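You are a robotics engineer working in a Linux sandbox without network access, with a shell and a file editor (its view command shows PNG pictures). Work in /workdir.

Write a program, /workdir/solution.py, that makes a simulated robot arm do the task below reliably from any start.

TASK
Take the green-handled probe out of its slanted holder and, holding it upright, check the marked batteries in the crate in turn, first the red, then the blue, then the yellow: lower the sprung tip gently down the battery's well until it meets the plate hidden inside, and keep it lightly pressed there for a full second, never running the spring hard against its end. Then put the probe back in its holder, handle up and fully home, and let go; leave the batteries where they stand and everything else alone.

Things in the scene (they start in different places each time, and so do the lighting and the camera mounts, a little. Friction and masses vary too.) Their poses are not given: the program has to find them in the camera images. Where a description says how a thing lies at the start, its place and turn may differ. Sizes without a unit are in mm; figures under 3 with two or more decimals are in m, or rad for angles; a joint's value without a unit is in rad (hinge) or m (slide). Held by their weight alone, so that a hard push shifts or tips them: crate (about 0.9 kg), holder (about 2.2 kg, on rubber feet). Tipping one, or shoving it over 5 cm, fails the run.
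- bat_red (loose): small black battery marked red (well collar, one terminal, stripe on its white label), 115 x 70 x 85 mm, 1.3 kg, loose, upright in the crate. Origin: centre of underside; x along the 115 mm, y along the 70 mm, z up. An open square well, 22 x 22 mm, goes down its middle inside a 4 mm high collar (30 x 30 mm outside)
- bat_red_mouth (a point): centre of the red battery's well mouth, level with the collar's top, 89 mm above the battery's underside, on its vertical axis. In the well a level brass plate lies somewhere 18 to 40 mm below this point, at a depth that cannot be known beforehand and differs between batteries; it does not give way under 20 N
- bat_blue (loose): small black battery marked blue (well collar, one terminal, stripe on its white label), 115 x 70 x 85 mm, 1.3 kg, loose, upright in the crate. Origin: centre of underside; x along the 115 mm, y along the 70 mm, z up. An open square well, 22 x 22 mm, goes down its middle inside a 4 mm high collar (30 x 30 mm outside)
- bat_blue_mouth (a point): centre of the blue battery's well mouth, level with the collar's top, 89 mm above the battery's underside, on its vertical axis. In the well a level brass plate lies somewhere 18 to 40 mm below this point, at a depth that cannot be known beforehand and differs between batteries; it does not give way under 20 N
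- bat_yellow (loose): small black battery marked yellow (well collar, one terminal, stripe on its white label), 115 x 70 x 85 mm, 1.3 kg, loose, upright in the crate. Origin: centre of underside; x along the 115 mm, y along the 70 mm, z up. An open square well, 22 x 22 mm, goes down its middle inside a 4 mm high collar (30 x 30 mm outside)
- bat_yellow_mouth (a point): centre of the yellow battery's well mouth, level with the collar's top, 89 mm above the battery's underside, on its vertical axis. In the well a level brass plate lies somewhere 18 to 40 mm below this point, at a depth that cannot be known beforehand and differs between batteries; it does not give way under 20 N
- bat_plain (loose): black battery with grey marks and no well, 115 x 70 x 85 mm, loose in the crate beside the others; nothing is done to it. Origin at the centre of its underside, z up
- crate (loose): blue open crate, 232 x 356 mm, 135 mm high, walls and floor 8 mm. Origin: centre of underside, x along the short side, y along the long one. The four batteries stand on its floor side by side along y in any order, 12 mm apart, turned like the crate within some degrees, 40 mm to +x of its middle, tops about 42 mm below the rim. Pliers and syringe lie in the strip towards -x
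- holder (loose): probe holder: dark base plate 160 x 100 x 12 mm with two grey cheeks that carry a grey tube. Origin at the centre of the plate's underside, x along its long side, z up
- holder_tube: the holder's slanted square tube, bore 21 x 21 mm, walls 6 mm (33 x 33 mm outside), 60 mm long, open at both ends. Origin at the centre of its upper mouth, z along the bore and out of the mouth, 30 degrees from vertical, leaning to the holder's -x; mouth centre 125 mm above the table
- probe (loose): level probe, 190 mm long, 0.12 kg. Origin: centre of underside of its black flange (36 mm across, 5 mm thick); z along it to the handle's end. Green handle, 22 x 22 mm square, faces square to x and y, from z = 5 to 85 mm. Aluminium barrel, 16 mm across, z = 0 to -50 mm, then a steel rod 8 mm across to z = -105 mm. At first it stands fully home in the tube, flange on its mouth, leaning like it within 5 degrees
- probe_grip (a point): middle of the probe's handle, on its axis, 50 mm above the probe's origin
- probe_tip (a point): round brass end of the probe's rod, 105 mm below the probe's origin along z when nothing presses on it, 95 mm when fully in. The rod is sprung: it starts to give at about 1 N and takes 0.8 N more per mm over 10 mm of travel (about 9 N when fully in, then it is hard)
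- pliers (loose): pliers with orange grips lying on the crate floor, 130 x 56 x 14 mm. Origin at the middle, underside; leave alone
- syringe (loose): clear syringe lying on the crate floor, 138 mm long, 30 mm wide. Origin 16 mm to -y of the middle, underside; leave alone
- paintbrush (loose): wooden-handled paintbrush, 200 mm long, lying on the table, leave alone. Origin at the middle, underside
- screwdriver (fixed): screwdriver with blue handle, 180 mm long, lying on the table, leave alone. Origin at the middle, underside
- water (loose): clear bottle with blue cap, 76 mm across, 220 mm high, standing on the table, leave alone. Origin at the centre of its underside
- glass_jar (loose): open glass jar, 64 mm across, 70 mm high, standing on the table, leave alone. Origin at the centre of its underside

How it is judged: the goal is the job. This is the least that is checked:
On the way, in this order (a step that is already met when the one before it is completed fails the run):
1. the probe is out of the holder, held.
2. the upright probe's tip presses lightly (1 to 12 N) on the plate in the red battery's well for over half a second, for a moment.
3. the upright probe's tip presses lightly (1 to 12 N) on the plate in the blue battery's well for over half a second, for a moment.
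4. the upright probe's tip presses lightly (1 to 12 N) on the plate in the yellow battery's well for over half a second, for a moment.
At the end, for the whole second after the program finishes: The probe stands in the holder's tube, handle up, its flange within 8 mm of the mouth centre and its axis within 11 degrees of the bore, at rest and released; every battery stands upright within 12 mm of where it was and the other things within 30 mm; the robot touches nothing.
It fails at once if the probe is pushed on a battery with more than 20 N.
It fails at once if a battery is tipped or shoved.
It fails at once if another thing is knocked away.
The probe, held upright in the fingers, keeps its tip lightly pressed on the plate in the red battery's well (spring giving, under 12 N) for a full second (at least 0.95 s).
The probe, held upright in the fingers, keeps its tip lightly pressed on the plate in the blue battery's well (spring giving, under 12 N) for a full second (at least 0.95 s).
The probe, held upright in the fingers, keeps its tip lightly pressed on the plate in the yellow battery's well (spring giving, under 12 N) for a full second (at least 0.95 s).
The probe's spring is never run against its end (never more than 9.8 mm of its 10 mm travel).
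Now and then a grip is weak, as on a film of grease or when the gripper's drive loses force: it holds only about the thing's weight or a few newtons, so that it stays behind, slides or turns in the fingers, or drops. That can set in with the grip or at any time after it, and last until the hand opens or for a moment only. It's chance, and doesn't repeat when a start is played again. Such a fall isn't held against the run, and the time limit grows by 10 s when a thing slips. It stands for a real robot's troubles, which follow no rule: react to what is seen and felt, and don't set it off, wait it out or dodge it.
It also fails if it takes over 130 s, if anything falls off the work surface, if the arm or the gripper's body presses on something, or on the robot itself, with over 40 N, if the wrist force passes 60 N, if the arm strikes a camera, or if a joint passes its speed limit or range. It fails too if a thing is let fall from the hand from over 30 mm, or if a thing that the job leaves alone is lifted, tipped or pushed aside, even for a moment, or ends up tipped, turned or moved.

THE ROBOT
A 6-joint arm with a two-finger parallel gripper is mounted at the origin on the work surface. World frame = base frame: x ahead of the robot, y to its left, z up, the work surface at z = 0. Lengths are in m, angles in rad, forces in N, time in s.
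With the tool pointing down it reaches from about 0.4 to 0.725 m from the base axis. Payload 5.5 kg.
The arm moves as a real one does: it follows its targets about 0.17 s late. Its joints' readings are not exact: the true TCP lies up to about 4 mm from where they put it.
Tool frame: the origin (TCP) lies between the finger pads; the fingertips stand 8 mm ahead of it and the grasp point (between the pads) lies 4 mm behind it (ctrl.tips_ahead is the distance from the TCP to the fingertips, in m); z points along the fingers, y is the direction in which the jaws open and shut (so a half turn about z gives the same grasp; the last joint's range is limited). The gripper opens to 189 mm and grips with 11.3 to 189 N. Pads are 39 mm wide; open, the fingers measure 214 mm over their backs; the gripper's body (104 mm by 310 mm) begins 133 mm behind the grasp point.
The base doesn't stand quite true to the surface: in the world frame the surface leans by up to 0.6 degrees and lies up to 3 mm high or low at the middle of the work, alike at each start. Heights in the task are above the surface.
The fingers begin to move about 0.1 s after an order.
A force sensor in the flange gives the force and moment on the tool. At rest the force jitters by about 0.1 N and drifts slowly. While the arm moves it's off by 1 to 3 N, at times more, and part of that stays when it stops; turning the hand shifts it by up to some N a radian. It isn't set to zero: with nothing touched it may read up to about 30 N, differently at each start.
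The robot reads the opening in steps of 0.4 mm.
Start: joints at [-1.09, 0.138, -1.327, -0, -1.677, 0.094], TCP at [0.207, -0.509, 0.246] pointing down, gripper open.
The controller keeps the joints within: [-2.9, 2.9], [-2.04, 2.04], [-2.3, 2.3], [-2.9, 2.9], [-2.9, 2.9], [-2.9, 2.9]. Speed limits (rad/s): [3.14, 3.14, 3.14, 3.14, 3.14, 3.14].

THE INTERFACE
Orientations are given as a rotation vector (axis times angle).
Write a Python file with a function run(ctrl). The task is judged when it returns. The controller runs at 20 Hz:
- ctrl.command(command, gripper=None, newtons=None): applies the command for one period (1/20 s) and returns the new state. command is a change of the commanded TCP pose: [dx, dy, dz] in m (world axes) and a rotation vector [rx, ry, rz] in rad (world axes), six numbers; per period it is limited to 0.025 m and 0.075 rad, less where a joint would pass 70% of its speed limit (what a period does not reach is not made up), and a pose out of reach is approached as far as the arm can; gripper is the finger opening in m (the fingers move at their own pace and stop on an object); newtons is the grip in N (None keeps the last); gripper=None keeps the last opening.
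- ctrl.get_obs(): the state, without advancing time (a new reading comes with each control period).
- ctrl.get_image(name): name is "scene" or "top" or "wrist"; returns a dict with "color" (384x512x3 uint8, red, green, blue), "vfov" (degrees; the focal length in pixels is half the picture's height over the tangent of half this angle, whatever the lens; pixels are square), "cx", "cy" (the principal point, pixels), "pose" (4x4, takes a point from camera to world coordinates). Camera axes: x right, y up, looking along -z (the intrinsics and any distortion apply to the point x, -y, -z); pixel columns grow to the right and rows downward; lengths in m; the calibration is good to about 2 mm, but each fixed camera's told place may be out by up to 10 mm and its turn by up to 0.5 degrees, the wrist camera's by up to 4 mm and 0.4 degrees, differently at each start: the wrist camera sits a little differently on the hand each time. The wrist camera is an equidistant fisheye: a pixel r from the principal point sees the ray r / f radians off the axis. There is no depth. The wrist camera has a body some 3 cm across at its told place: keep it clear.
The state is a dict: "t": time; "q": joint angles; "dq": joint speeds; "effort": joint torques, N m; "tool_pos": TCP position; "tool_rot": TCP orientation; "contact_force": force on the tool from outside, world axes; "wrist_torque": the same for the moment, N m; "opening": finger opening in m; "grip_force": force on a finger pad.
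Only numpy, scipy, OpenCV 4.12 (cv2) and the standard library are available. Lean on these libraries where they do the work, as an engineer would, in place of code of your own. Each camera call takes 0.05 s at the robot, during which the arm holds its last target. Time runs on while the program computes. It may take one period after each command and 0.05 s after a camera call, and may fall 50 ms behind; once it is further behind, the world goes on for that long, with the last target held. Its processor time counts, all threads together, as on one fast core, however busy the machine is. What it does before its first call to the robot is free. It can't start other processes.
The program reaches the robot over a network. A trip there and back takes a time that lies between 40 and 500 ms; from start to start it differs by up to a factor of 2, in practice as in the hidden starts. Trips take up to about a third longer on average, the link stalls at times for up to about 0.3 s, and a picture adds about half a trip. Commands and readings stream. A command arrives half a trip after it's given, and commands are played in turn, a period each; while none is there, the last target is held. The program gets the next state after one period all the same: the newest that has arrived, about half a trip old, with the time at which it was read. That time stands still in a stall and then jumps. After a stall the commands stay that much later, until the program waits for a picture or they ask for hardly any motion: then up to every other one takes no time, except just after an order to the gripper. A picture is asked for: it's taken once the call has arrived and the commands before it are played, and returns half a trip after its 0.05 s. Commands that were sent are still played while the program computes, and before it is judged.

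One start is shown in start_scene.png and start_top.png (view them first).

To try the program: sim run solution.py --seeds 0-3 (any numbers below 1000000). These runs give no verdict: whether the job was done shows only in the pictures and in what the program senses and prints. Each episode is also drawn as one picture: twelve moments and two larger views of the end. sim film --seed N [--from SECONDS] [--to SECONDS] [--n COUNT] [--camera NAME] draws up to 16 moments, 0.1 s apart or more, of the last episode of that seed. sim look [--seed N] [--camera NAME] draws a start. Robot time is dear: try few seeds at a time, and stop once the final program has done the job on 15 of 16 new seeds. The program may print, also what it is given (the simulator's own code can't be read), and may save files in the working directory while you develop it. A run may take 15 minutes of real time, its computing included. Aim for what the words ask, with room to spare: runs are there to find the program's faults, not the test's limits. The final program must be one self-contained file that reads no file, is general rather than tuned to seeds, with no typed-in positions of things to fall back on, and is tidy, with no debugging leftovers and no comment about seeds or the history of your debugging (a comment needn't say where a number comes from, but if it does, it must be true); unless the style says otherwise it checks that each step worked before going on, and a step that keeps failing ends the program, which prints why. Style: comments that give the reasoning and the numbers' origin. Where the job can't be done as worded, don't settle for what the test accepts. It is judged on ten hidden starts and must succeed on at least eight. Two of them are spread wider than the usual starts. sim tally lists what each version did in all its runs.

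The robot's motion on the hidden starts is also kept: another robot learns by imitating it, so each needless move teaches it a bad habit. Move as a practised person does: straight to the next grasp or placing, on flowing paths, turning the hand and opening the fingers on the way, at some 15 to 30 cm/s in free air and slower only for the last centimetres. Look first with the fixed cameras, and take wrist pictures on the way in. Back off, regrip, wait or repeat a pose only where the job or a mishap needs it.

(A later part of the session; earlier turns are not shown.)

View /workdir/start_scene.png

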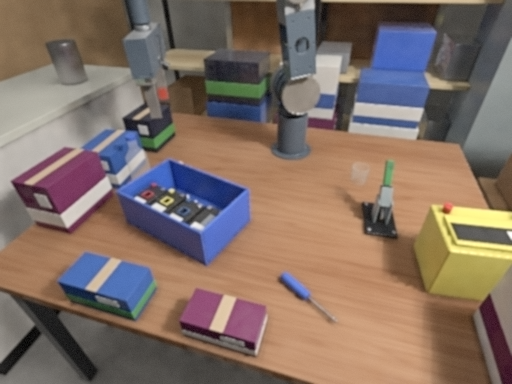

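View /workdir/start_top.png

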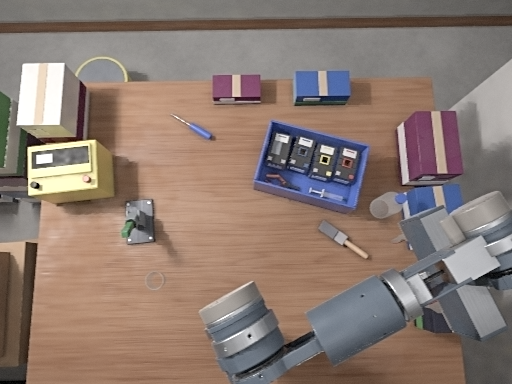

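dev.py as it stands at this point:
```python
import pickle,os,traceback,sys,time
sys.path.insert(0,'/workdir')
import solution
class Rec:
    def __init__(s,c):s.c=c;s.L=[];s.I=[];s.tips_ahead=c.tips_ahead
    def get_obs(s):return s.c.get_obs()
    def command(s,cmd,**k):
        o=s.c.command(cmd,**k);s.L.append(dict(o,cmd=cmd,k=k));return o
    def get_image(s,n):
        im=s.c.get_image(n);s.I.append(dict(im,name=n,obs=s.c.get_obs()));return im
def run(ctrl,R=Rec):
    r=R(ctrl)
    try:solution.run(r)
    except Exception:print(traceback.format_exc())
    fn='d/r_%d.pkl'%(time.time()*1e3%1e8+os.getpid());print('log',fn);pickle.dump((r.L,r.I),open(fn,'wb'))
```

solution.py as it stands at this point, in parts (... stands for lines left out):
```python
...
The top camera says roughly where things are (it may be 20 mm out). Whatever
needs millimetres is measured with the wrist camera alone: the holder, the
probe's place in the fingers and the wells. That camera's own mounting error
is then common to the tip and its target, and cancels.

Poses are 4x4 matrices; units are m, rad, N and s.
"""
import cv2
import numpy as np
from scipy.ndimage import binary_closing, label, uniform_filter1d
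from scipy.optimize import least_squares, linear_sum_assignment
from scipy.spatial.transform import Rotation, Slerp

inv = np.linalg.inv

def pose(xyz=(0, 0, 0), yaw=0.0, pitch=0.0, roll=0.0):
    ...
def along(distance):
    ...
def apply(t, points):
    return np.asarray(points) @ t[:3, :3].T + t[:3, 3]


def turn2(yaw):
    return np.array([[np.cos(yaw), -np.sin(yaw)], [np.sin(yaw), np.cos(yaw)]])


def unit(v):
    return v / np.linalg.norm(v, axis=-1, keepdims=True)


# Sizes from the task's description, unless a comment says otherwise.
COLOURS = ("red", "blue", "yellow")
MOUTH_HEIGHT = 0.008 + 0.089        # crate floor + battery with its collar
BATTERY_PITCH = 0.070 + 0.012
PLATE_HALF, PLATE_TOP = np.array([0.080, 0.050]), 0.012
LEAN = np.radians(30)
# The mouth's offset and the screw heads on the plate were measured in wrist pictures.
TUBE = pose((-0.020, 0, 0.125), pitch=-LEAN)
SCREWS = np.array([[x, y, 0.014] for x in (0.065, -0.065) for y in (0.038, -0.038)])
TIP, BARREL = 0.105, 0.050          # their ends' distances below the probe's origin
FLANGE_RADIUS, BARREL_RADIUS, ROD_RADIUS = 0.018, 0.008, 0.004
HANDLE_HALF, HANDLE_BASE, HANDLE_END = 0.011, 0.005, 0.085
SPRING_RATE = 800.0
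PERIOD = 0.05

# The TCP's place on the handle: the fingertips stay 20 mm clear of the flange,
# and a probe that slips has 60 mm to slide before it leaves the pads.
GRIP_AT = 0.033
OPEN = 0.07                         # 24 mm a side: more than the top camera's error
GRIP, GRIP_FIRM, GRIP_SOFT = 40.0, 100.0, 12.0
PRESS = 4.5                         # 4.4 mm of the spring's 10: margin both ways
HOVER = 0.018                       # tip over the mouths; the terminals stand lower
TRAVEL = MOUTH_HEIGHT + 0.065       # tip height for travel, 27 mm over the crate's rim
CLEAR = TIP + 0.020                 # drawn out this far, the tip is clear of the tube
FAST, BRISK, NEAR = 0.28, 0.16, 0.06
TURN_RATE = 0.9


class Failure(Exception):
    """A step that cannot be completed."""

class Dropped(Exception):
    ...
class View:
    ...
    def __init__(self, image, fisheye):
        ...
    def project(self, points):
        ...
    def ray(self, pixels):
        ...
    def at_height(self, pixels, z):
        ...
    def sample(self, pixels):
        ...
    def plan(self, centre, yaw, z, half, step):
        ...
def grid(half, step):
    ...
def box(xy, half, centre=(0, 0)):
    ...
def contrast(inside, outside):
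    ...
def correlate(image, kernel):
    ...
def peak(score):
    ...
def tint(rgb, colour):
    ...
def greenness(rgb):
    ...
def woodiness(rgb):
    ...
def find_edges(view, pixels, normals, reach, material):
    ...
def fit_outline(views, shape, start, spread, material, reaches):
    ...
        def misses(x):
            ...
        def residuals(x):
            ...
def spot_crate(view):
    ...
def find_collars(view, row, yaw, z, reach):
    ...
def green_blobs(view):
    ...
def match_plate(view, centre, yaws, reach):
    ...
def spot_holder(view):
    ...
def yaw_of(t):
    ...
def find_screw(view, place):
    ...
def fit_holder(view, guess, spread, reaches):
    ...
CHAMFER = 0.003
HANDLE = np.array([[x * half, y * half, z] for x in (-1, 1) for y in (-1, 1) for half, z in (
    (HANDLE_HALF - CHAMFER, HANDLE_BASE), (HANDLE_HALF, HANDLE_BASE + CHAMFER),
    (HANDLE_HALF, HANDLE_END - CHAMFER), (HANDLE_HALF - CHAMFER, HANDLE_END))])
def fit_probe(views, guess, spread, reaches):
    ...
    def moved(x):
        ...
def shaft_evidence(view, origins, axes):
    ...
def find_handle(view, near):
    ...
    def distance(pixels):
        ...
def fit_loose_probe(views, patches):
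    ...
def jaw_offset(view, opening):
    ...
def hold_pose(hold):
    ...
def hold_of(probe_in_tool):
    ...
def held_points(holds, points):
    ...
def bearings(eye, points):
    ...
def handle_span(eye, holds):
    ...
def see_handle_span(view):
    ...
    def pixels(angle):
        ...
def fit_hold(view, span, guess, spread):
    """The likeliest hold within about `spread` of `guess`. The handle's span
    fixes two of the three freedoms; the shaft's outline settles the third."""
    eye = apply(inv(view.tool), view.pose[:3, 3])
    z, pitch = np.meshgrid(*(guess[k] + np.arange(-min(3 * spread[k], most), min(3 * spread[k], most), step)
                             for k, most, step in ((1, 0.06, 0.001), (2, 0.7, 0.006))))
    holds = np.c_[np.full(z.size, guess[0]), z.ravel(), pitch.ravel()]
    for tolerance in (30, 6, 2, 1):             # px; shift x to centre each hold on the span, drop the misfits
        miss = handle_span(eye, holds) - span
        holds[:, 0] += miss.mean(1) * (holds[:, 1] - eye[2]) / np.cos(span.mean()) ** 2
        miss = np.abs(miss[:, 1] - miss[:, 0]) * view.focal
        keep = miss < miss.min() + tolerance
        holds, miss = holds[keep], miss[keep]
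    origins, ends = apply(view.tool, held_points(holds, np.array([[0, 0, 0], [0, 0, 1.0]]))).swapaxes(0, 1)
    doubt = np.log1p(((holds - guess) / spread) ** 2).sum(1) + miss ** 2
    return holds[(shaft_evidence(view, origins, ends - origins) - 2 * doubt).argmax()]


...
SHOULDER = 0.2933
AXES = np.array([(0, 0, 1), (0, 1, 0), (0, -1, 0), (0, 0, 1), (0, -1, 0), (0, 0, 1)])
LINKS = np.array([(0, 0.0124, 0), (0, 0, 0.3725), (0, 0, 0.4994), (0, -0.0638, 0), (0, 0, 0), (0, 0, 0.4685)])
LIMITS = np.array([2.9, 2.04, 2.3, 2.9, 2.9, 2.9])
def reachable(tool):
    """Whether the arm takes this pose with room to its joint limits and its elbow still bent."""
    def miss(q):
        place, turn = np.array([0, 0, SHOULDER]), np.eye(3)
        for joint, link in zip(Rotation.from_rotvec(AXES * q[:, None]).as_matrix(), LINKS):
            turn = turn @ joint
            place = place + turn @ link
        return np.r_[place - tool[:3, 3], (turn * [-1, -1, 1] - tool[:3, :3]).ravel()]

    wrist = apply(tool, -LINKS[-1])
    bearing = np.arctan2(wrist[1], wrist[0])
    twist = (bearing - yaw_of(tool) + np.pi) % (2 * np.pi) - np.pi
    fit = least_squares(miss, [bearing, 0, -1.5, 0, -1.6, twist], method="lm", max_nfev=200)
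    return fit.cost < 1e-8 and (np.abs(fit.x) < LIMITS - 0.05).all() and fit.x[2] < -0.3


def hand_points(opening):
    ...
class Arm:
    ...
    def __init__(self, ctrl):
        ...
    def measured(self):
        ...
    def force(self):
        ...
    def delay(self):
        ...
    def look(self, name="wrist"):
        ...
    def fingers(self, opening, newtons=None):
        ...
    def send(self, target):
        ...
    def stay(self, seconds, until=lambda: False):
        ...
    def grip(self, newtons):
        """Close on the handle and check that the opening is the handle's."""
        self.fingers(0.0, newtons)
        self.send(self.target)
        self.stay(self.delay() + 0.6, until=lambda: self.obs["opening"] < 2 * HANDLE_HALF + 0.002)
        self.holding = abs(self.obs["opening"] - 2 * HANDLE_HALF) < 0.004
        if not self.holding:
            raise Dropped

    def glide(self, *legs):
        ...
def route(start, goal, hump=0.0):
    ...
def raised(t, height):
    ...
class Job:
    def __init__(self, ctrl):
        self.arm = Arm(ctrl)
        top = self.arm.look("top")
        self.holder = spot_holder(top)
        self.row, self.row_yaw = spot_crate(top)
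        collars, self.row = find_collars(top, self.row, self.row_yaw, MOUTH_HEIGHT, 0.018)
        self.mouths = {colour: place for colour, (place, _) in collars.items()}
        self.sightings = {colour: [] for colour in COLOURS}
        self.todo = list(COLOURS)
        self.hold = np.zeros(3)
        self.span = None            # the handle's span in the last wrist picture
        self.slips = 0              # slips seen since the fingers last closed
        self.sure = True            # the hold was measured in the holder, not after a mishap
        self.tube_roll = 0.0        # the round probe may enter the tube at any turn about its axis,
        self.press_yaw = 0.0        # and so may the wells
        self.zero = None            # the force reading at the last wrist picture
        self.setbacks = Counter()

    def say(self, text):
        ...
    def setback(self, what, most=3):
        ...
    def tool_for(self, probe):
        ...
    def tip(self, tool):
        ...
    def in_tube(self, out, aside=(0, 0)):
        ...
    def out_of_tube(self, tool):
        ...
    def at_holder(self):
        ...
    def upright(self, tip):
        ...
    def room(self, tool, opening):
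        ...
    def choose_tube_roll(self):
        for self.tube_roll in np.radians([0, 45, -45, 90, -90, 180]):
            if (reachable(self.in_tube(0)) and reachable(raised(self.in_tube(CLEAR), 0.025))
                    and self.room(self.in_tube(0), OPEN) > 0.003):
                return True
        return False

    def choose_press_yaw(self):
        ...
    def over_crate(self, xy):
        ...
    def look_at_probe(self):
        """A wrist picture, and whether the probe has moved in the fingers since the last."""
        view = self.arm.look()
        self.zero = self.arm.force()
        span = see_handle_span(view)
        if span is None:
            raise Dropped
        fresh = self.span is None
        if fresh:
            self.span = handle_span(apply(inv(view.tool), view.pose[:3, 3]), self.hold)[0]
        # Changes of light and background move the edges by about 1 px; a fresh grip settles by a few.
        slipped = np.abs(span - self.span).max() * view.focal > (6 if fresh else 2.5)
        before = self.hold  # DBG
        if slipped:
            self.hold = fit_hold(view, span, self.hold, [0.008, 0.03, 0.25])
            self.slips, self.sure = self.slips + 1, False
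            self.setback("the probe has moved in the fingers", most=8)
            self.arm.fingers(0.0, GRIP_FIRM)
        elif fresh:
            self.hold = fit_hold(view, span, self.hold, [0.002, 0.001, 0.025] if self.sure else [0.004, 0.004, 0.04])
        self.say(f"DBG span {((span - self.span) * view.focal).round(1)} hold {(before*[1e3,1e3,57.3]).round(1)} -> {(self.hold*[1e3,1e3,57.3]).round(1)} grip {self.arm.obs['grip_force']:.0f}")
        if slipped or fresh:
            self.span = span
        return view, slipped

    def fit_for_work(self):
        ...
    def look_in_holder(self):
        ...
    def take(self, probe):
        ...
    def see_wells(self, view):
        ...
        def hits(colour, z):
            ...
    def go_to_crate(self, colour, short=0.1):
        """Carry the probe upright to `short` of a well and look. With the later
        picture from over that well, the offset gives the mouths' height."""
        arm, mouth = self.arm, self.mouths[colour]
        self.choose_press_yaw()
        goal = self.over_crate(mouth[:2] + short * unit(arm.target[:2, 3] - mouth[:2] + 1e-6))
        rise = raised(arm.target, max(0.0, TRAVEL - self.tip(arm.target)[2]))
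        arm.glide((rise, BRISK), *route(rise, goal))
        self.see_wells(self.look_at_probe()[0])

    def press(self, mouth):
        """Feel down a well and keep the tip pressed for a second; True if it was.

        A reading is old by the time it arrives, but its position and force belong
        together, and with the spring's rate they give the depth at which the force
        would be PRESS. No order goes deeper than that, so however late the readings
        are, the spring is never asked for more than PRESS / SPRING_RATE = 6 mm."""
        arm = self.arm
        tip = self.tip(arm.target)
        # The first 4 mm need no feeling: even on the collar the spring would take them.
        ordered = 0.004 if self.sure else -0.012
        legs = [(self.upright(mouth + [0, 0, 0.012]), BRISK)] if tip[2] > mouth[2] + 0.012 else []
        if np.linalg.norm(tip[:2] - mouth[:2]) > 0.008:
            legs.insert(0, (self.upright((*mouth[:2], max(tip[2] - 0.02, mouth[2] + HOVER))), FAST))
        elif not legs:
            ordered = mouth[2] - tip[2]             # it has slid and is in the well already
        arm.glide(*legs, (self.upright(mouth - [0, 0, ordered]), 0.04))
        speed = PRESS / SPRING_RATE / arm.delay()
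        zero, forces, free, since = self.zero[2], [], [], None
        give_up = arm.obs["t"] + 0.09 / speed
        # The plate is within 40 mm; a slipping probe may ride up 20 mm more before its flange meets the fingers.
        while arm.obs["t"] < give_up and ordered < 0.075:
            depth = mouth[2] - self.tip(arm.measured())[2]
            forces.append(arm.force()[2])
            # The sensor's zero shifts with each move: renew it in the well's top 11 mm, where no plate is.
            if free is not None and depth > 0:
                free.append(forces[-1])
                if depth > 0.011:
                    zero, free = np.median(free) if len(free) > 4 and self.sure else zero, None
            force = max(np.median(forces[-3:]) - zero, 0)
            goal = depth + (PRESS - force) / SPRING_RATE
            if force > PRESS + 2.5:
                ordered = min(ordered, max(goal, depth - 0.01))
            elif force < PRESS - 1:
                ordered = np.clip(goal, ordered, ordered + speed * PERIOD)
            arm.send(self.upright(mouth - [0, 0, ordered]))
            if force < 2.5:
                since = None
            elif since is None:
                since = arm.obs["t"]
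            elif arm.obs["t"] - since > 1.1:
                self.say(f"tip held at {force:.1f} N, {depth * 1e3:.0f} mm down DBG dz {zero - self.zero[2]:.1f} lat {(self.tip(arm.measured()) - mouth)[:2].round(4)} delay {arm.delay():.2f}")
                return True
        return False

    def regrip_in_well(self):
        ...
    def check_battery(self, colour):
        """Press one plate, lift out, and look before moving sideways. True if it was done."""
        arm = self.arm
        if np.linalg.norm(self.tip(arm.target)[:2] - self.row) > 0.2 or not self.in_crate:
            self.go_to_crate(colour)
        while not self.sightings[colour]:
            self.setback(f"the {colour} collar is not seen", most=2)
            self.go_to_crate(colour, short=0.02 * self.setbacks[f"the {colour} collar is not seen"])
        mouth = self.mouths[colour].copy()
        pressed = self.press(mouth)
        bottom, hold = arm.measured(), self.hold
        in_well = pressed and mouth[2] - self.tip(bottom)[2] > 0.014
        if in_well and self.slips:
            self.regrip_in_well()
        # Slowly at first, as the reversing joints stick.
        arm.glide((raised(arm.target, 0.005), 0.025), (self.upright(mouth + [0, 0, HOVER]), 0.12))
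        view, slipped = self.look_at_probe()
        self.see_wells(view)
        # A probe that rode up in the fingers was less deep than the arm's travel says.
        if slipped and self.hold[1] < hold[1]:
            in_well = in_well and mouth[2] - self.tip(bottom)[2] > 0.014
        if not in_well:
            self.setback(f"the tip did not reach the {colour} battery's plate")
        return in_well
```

```bash
cd /workdir; cat >> solution.py <<'E'

    def clear_the_well(self, colour):
        """A probe that stayed behind in the well is pressed and gripped anew there."""
        while self.tip(self.arm.target)[2] < self.mouths[colour][2] + 0.008:
            self.setback("the probe stayed behind in a well")
            self.check_battery(colour)

    # -- putting it back

    def line_up(self):
        """Bring the tip before the tube's mouth; False if the probe keeps moving in the fingers."""
        arm = self.arm
        if not self.choose_tube_roll():
            raise Failure("the holder cannot be reached with the probe held as it is")
        if not self.at_holder():
            tip = self.tip(arm.target)
            rise = self.over_crate(tip[:2]) if self.in_crate else raised(arm.target, max(0.0, TRAVEL - tip[2]))
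            arm.glide((rise, BRISK), *route(rise, raised(self.in_tube(CLEAR + 0.005), 0.025)),
                      (self.in_tube(CLEAR), 0.1))
            self.in_crate = False
        for _ in range(3):
            *aside, out = self.out_of_tube(arm.target)
            if out < TIP and np.hypot(*aside) < 0.008:      # it has slid, and is in the tube already
                return True
            if np.linalg.norm(self.in_tube(CLEAR)[:3, 3] - arm.target[:3, 3]) > 0.004:
                arm.glide((self.in_tube(CLEAR), NEAR))
            view, slipped = self.look_at_probe()
            holder, seen = fit_holder(view, self.holder, [0.003, 0.003, 0.0001, 0.02], (4, 2))
            self.say(f"DBG holder moved {((inv(self.holder) @ holder)[:3,3]*1e3).round(1)} {np.degrees(yaw_of(holder)-yaw_of(self.holder)):.1f} {seen:.2f}")
            if seen > 0.3:
                self.holder = holder
            if not slipped:
                return True
        return False

    def feel_in(self, aside, start, end, lead, limit):
        """Push on into the tube as far as `end`; False if it takes over `limit` N.
        Past `start`, where contact may begin, no order runs more than `lead` ahead
        of the last reading, which bounds the overshoot."""
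        arm, pushes = self.arm, [0.0, 0.0]
        ordered, speed = self.out_of_tube(arm.target)[2], min(NEAR, lead / arm.delay())
        give_up = arm.obs["t"] + 4 * (ordered - end) / speed + 2
        while ordered > end:
            pushes.append((arm.force() - self.zero) @ (self.holder @ TUBE)[:3, 2])
            if np.median(pushes[-3:]) > limit or arm.obs["t"] > give_up:
                return False
            goal = max(min(self.out_of_tube(arm.measured())[2], start) - lead, end)
            ordered = np.clip(goal, ordered - speed * PERIOD, ordered)
            arm.send(self.in_tube(ordered, aside))
        return True

    def insert(self, aside):
        """Slide the probe home; False if it catches on the mouth."""
        arm = self.arm
        # Gripped softly, a probe that catches slides in the fingers instead of shoving the holder.
        arm.fingers(0.0, GRIP_SOFT)
        if not self.sure and self.out_of_tube(arm.target)[2] > TIP:
            arm.glide((self.in_tube(TIP + 0.006, aside), NEAR))
            if not self.feel_in(aside, TIP + 0.003, TIP - 0.018, 0.006, 3.5):
                return False
        # The rod has 6.5 mm to spare all round, but the barrel only 2.5, and a square shoulder.
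        if self.out_of_tube(arm.target)[2] > BARREL + 0.01:
            arm.glide((self.in_tube(BARREL + 0.008, aside), 0.1))
        if not (self.feel_in(aside, BARREL + 0.004, BARREL - 0.015, 0.012, 7)
                and self.feel_in(aside, BARREL, 0.008, 0.03, 9)):
            return self.out_of_tube(arm.measured())[2] < 0.02       # home early
        # The arm is stiff, so the last 1.5 mm are left to the probe's weight.
        arm.glide((self.in_tube(0.0015 if self.sure else 0.004, aside), 0.03))
        arm.stay(0.1)
        return True

    def put_back(self):
        arm = self.arm
        for aside in ((0, 0), (0.003, 0), (-0.003, 0), (0, 0.002), (0, -0.002), (0.006, 0), (-0.006, 0)):
            if not self.line_up():
                colour = self.todo[0] if self.todo else COLOURS[-1]
                self.setback("the grip must be renewed in a well", most=2)
                self.check_battery(colour)
                self.clear_the_well(colour)
                return
            if self.insert(aside):
                arm.fingers(OPEN)
                arm.stay(0.2)
                arm.glide((self.in_tube(STAND_OFF), BRISK))
                self.last_seen = apply(self.holder @ TUBE, (0, 0, GRIP_AT))
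                return
            self.say("the probe caught on the tube's mouth")
            arm.fingers(0.0, GRIP)
            arm.glide((self.in_tube(CLEAR, aside), 0.1))
        raise Failure("the probe will not go into the tube")

    # -- after a fall

    def look_down(self, target, aside=(0, 0)):
        """Look at a place from above, fingers wide; the view and the handle's patch in it."""
        arm, bearing = self.arm, np.arctan2(target[1], target[0])
        xy = target[:2] - 0.04 * unit(target[:2]) + aside
        goal = pose((*unit(xy) * np.clip(np.hypot(*xy), 0.36, 0.66), 0.32), bearing, roll=np.pi)
        rise = raised(arm.target, np.clip(0.29 - arm.target[2, 3], 0, None))
        arm.glide((rise, BRISK), *route(rise, goal))
        arm.fingers(0.16)
        arm.stay(0.35 if arm.obs["opening"] < 0.15 else PERIOD)
        view = arm.look()
        return view, find_handle(view, target)

    def locate(self):
        """The fallen probe's pose from three wrist pictures, or None."""
        target = np.r_[self.last_seen[:2], 0.08]        # between the table and the batteries' tops
        for aside in ((0, 0), (-0.15, 0), (0.1, 0)):
            view, patch = self.look_down(target, aside)
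            if patch is not None:
                break
        else:
            return None
        # The other two from either side of the handle: that shows its height and slope best.
        footprint = view.at_height(patch, target[2])
        target, across = footprint.mean(0), np.linalg.eigh(np.cov(footprint[:, :2].T))[1][:, 0]
        looks = [(view, patch)] + [self.look_down(target, side * across) for side in (0.06, -0.06)]
        looks = [(view, patch) for view, patch in looks if patch is not None]
        if len(looks) < 2:
            return None
        probe, share = fit_loose_probe(*zip(*looks))
        self.say(f"DBG located {probe[:3,3].round(4)} axis {probe[:3,2].round(3)} x {probe[:3,0].round(2)} share {share:.2f}")
        return probe if share > 0.45 and -0.01 < probe[2, 3] < 0.25 else None

    def plan_pick(self, probe, opening):
        """The tool's pose for a fallen probe: as nearly along the handle as there is room for."""
        options = []
        for spin, pitch, shallow, place in product(range(0, 360, 15), range(0, 91, 15), (0, 4, 8, 12), (42, 58)):
            swing = np.radians(pitch)
            overlap = 11 + 8 * np.sin(swing) + 19.5 * np.cos(swing) - shallow       # mm of handle under the pads
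            if overlap >= 15 and (pitch or not shallow):
                off_square = abs((spin + 45) % 90 - 45)
                options.append((pitch + 2 * off_square + shallow + place / 4, spin, swing, shallow / 1e3, place / 1e3))
        for _, spin, swing, shallow, place in sorted(options):
            self.hold = np.array([0, 0, swing])
            tool = self.tool_for(probe @ pose(yaw=np.radians(spin)) @ pose((shallow, 0, place - GRIP_AT)))
            ways = [tool @ along(-back) for back in (0, 0.03, 0.06, 0.09)]
            if (tool[2, 2] < -0.63 and all(self.room(t, opening) > 0.005 for t in ways) and reachable(tool)
                    and reachable(ways[-1]) and self.choose_tube_roll()):
                self.say(f"DBG pick spin {spin} swing {np.degrees(swing):.0f} shallow {shallow} place {place} room {self.room(tool, opening):.4f} roll {self.tube_roll:.1f}")
                return tool, probe @ pose(yaw=np.radians(spin))
        raise Failure("the probe lies where the hand cannot get at it")

    def pick_up(self):
        arm, opening = self.arm, 0.05
        self.in_crate = False
        probe = self.locate()
        if probe is None:
            self.setback("the probe is not to be seen", most=1)
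            return
        tool, probe = self.plan_pick(probe, opening)
        before = tool @ along(-0.09)
        above = raised(before, max(0.0, 0.24 - before[2, 3]))
        arm.fingers(opening)
        arm.glide(*route(arm.target, above), (before, BRISK), (tool @ along(-0.015), 0.1), (tool, 0.03))
        arm.stay(0.3)
        arm.grip(GRIP)
        self.hold, self.span, self.slips, self.sure = hold_of(inv(arm.measured()) @ probe), None, 0, False
        # One that stands in a well or in the tube comes out along its axis.
        standing = probe[2, 2] > 0.6
        way = probe[:3, 2] * (np.clip(0.15 - self.tip(tool)[2], 0.02, 0.13) / probe[2, 2]) if standing else [0, 0, 0.17]
        arm.glide((pose(0.008 * unit(np.array(way))) @ tool, 0.025), (pose(way) @ tool, 0.12))
        self.look_at_probe()

    # -- the whole job

    def step(self):
        """Do whatever comes next; True when the job is finished."""
        arm = self.arm
        if not arm.holding:
            near = np.linalg.norm(self.last_seen - (self.holder @ TUBE)[:3, 3]) < 0.2
            probe = self.look_in_holder() if near else None
            if probe is None:
                self.setback("the probe is not in the holder", most=4)
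                self.pick_up()
            elif self.todo:
                self.take(probe)
            else:
                return True
        elif self.todo and self.fit_for_work() and not (self.slips and self.at_holder()):
            colour = self.todo[0]
            if self.check_battery(colour):
                self.say(f"{colour} battery checked")
                self.todo.pop(0)
            self.clear_the_well(colour)
        else:
            # At the end, or to take a better grip from the holder.
            if self.todo:
                self.setback("the probe must be taken anew", most=4)
            self.put_back()
        return False

    def run(self):
        while True:
            try:
                if self.step():
                    self.say("the probe is home")
                    return
            except Dropped:
                self.arm.holding = False
                self.last_seen = self.arm.measured()[:3, 3]
                self.setback("the probe is not in the fingers")


def run(ctrl):
    try:
        Job(ctrl).run()
    except Failure as why:
        print("Stopped:", why)
E
python3 - <<'E'
s=open('solution.py').read()
def rep(a,b):
    global s
    assert s.count(a)==1,a
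    s=s.replace(a,b)
rep("import cv2\n","from collections import Counter\nfrom itertools import product\n\nimport cv2\n")
rep("def unit(v):","def wrap(angle):\n    return (angle + np.pi) % (2 * np.pi) - np.pi\n\n\ndef unit(v):")
rep("twist = (bearing - yaw_of(tool) + np.pi) % (2 * np.pi) - np.pi","twist = wrap(bearing - yaw_of(tool))")
rep("PERIOD = 0.05\n","PERIOD, ARM_LAG = 0.05, 0.17\n")
rep("FAST, BRISK, NEAR =","STAND_OFF = 0.13                    # from here the wrist camera sees the holder's whole plate\nFAST, BRISK, NEAR =")
rep("PRESS = 4.5                         # 4.4 mm","PRESS = 4.8                         # 4.75 mm")
rep("        self.setbacks = Counter()\n","        self.in_crate = False       # the probe is upright over the crate\n        self.last_seen = apply(self.holder @ TUBE, (0, 0, GRIP_AT))\n        self.setbacks = Counter()\n")
rep("        self.see_wells(self.look_at_probe()[0])\n","        self.in_crate = True\n        self.see_wells(self.look_at_probe()[0])\n")
rep("        if np.linalg.norm(self.tip(arm.target)[:2] - self.row) > 0.2 or not self.in_crate:","        if not self.in_crate:")
rep("[0, 45, -45, 90, -90, 180]","[0, 90, -90, 180]")
rep('''        if span is None:
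            raise Dropped
''','''        if self.arm.obs["opening"] < HANDLE_HALF:
            raise Dropped
        if span is None:            # washed out by glare; the opening shows that the handle is there
            return view, False
''')
rep('''self.obs["opening"] < 2 * HANDLE_HALF + 0.002)
        self.holding = abs(self.obs["opening"] - 2 * HANDLE_HALF) < 0.004''','''self.obs["grip_force"] > newtons / 2 or self.obs["opening"] < 0.023)
        self.holding = 0.018 < self.obs["opening"] < 0.033      # 22 mm across its faces, 31 across its corners''')
rep('''    z, pitch = np.meshgrid(*(guess[k] + np.arange(-min(3 * spread[k], most), min(3 * spread[k], most), step)
                             for k, most, step in ((1, 0.06, 0.001), (2, 0.7, 0.006))))
''','''    low, high = guess - 3 * np.array(spread), guess + 3 * np.array(spread)
    z, pitch = np.meshgrid(np.arange(max(low[1], -0.045), min(high[1], 0.07), 0.001),   # else it is out of the pads
                           np.arange(low[2], high[2], 0.006))
''')
rep('''        give_up = arm.obs["t"] + 0.09 / speed
        # The plate is within 40 mm; a slipping probe may ride up 20 mm more before its flange meets the fingers.
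        while arm.obs["t"] < give_up and ordered < 0.075:''','''        # The plate is within 40 mm; a slipping probe may also ride up until its flange meets the fingers.
        deepest, give_up = 0.075 + max(self.hold[1], 0), arm.obs["t"] + 25
        while arm.obs["t"] < give_up and ordered < deepest:''')
rep('''            goal = depth + (PRESS - force) / SPRING_RATE
''','''            goal = (max(depth, 0.003) if self.sure and force < 2 else depth) + (PRESS - force) / SPRING_RATE
''')
open('solution.py','w').write(s)
E
sim run dev.py --seeds 3-5
```

```text
seed 3: ran (43.16 s, 0.4 s of it while the program computed)
  peaks (forces smoothed over 0.04 s; joint_speed as a share of its limit): {'wrist_N': 5.24, 'joint_speed': 0.4}
  printed:
      4.9 s  DBG cam 0.1 holder [5.273e-01 2.846e-01 3.000e-04] -13.4 seen 0.91 0.93 probe [-1.8 -1.  -0. ] [-0.6  0.7 -0.6]
      9.3 s  DBG span [-0.2 -0.3] hold [-0.3  0.4 -0.7] -> [-0.1  0.4 -0.5] grip 40
     11.8 s  DBG span [-1.8 -0.1] hold [-0.1  0.4 -0.5] -> [-0.1  0.4 -0.5] grip 40
     11.8 s  DBG wells [ 0.4971 -0.1701  0.0973] 0.37 [ 0.5093 -0.003   0.0973] 0.25 [ 0.5025 -0.0856  0.0973] 0.15
     18.6 s  tip held at 5.3 N, 39 mm down DBG dz 0.6 lat [ 0.0002 -0.0002] delay 0.64
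     20.1 s  DBG span [-1.9  0.7] hold [-0.1  0.4 -0.5] -> [-0.1  0.4 -0.5] grip 40
     20.1 s  DBG wells [ 0.4972 -0.1706  0.096 ] 0.27 [ 0.5091 -0.0028  0.096 ] 0.26 [ 0.5023 -0.0856  0.096 ] 0.18
     20.1 s  red battery checked
     25.2 s  tip held at 5.0 N, 26 mm down DBG dz 0.5 lat [ 0.0002 -0.0002] delay 0.64
     26.5 s  DBG span [-1.9  0.8] hold [-0.1  0.4 -0.5] -> [-0.1  0.4 -0.5] grip 40
     26.5 s  DBG wells [ 0.4972 -0.1706  0.0963] 0.37 [ 0.5091 -0.0029  0.0963] 0.17 [ 0.5023 -0.0856  0.0963] 0.16
     26.5 s  blue battery checked
     31.9 s  tip held at 5.1 N, 32 mm down DBG dz 0.3 lat [ 0.0002 -0.0002] delay 0.62
     33.3 s  DBG span [-1.9  0.7] hold [-0.1  0.4 -0.5] -> [-0.1  0.4 -0.5] grip 40
     33.3 s  DBG wells [ 0.4972 -0.1706  0.0963] 0.38 [ 0.5091 -0.0029  0.0963] 0.29 [ 0.5023 -0.0856  0.0963] 0.11
     33.3 s  yellow battery checked
     36.2 s  DBG span [-0.1  0. ] hold [-0.1  0.4 -0.5] -> [-0.1  0.4 -0.5] grip 40
     36.2 s  DBG holder moved [-0.4  0.1  0. ] -0.1 0.61
     41.7 s  DBG cam 0.3 holder [5.270e-01 2.849e-01 3.000e-04] -13.5 seen 1.00 0.98 probe [-1.8  0.1 -0. ] [-0.4  0.7 -0.2]
     41.7 s  the probe is home
    log d/r_14644618.pkl
seed 4: ran (59.6 s, 0.6 s of it while the program computed)
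  peaks (forces smoothed over 0.04 s; joint_speed as a share of its limit): {'wrist_N': 5.78, 'joint_speed': 0.57}
  printed:
      5.3 s  DBG cam 0.5 holder [ 0.4682  0.3364 -0.003 ] -12.9 seen 0.86 0.88 probe [-1.5 -0.7  0. ] [-0.3  0.8 -0.5]
      9.7 s  DBG span [-0.4 -0.7] hold [-0.3  0.4 -0.9] -> [ 0.2  0.4 -0.7] grip 40
     11.8 s  the probe has moved in the fingers
     11.8 s  DBG span [31.8 -0.1] hold [ 0.2  0.4 -0.7] -> [-23.7   7.  -24.4] grip 40
     11.8 s  DBG wells [0.5537 0.1233 0.094 ] 0.32 [ 0.6094 -0.03    0.094 ] 0.23 [0.5851 0.0484 0.094 ] 0.19
     15.1 s  tip held at 6.1 N, -8 mm down DBG dz 0.0 lat [ 0.0004 -0.0001] delay 0.60
     16.2 s  the probe has moved in the fingers
     16.2 s  DBG span [-32.   -0.2] hold [-23.7   7.  -24.4] -> [-3.9 11.   0.6] grip 100
     16.2 s  DBG wells [0.5538 0.1218 0.0883] 0.05 [ 0.6113 -0.0342  0.0883] 0.20 [0.5855 0.046  0.0883] 0.05
     16.2 s  the tip did not reach the red battery's plate
     25.0 s  tip held at 5.0 N, 45 mm down DBG dz 0.0 lat [ 0.0002 -0.0001] delay 0.59
     27.9 s  the probe has moved in the fingers
     27.9 s  DBG span [-5.  -8.8] hold [-3.9 11.   0.6] -> [ 2.9  7.  -2.1] grip 40
     27.9 s  DBG wells [0.5541 0.1225 0.089 ] 0.16 [ 0.6113 -0.034   0.089 ] 0.28 [0.5852 0.0456 0.089 ] 0.19
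     27.9 s  red battery checked
     35.5 s  tip held at 4.8 N, 29 mm down DBG dz 0.0 lat [ 0.0001 -0.    ] delay 0.60
     38.2 s  DBG span [-2.9 -5.7] hold [ 2.9  7.  -2.1] -> [ 6.1  7.  -3.5] grip 40
     38.2 s  DBG wells [0.5544 0.1226 0.09  ] 0.30 [ 0.6114 -0.0326  0.09  ] 0.10 [0.5854 0.0463 0.09  ] 0.20
     38.2 s  blue battery checked
     45.4 s  tip held at 5.9 N, 33 mm down DBG dz 0.0 lat [ 0.0002 -0.0001] delay 0.60
     46.8 s  DBG span [-0.  0.] hold [ 6.1  7.  -3.5] -> [ 6.1  7.  -3.5] grip 40
     46.8 s  DBG wells [0.5545 0.1226 0.0905] 0.35 [ 0.6114 -0.0326  0.0905] 0.30 [0.5863 0.0464 0.0905] 0.07
     46.8 s  yellow battery checked
     49.9 s  DBG span [-0.1  0.2] hold [ 6.1  7.  -3.5] -> [ 6.1  7.  -3.5] grip 40
     49.9 s  DBG holder moved [-0.3 -0.3  0. ] 0.1 0.59
     58.1 s  DBG cam 0.1 holder [ 0.4681  0.3362 -0.0032] -12.8 seen 0.95 1.00 probe [-1.6 -0.2 -0. ] [-0.6  0.9 -0.7]
     58.1 s  the probe is home
    log d/r_14674857.pkl
seed 5: ran (46.47 s, 0.43 s of it while the program computed)
  peaks (forces smoothed over 0.04 s; joint_speed as a share of its limit): {'wrist_N': 5.69, 'joint_speed': 0.44}
  printed:
      5.4 s  DBG cam 1.6 holder [ 0.4002  0.2958 -0.0014] -18.3 seen 0.95 1.00 probe [-2.1 -0.4 -0. ] [-0.2  1.1  0.2]
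      9.8 s  DBG span [-0.4  0.6] hold [-0.3  0.4 -1.1] -> [-0.2  0.4 -0.2] grip 40
     12.2 s  DBG span [ 0.1 -0. ] hold [-0.2  0.4 -0.2] -> [-0.2  0.4 -0.2] grip 40
     12.2 s  DBG wells [0.6784 0.0761 0.0956] 0.47 [ 0.6685 -0.004   0.0956] 0.32 [ 0.6483 -0.1632  0.0956] 0.16
     18.1 s  tip held at 4.5 N, 33 mm down DBG dz 0.4 lat [ 0.0002 -0.0002] delay 0.66
     19.6 s  DBG span [ 0.  -1.1] hold [-0.2  0.4 -0.2] -> [-0.2  0.4 -0.2] grip 40
     19.6 s  DBG wells [0.6785 0.0757 0.0926] 0.39 [ 0.6685 -0.0049  0.0926] 0.38 [ 0.6481 -0.1652  0.0926] 0.19
     19.6 s  red battery checked
     26.4 s  tip held at 5.1 N, 42 mm down DBG dz 0.8 lat [ 0.0001 -0.0001] delay 0.65
     28.1 s  DBG span [ 0.  -0.1] hold [-0.2  0.4 -0.2] -> [-0.2  0.4 -0.2] grip 40
     28.1 s  DBG wells [0.6785 0.0756 0.0921] 0.54 [ 0.6689 -0.0046  0.0921] 0.25 [ 0.6484 -0.1658  0.0921] 0.21
     28.1 s  blue battery checked
     34.1 s  tip held at 5.2 N, 32 mm down DBG dz 0.8 lat [ 0.0002 -0.0001] delay 0.66
     35.6 s  DBG span [ 0.3 -0.5] hold [-0.2  0.4 -0.2] -> [-0.2  0.4 -0.2] grip 40
     35.6 s  DBG wells [0.6785 0.0757 0.0924] 0.42 [ 0.669  -0.0046  0.0924] 0.33 [ 0.6499 -0.1659  0.0924] 0.17
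     35.6 s  yellow battery checked
     39.4 s  DBG span [ 0.  -0.1] hold [-0.2  0.4 -0.2] -> [-0.2  0.4 -0.2] grip 40
     39.4 s  DBG holder moved [-0.2  0.   0. ] -0.2 0.62
     45.0 s  DBG cam 0.1 holder [ 0.4001  0.2957 -0.0015] -18.4 seen 0.96 1.00 probe [-2.   0.6 -0. ] [-0.   0.8 -0.3]
     45.0 s  the probe is home
    log d/r_14648720.pkl
seed 3 drawn, picture: /workdir/pics/film_9_3.png
seed 4 drawn, picture: /workdir/pics/film_9_4.png
seed 5 drawn, picture: /workdir/pics/film_9_5.png
3 run
```

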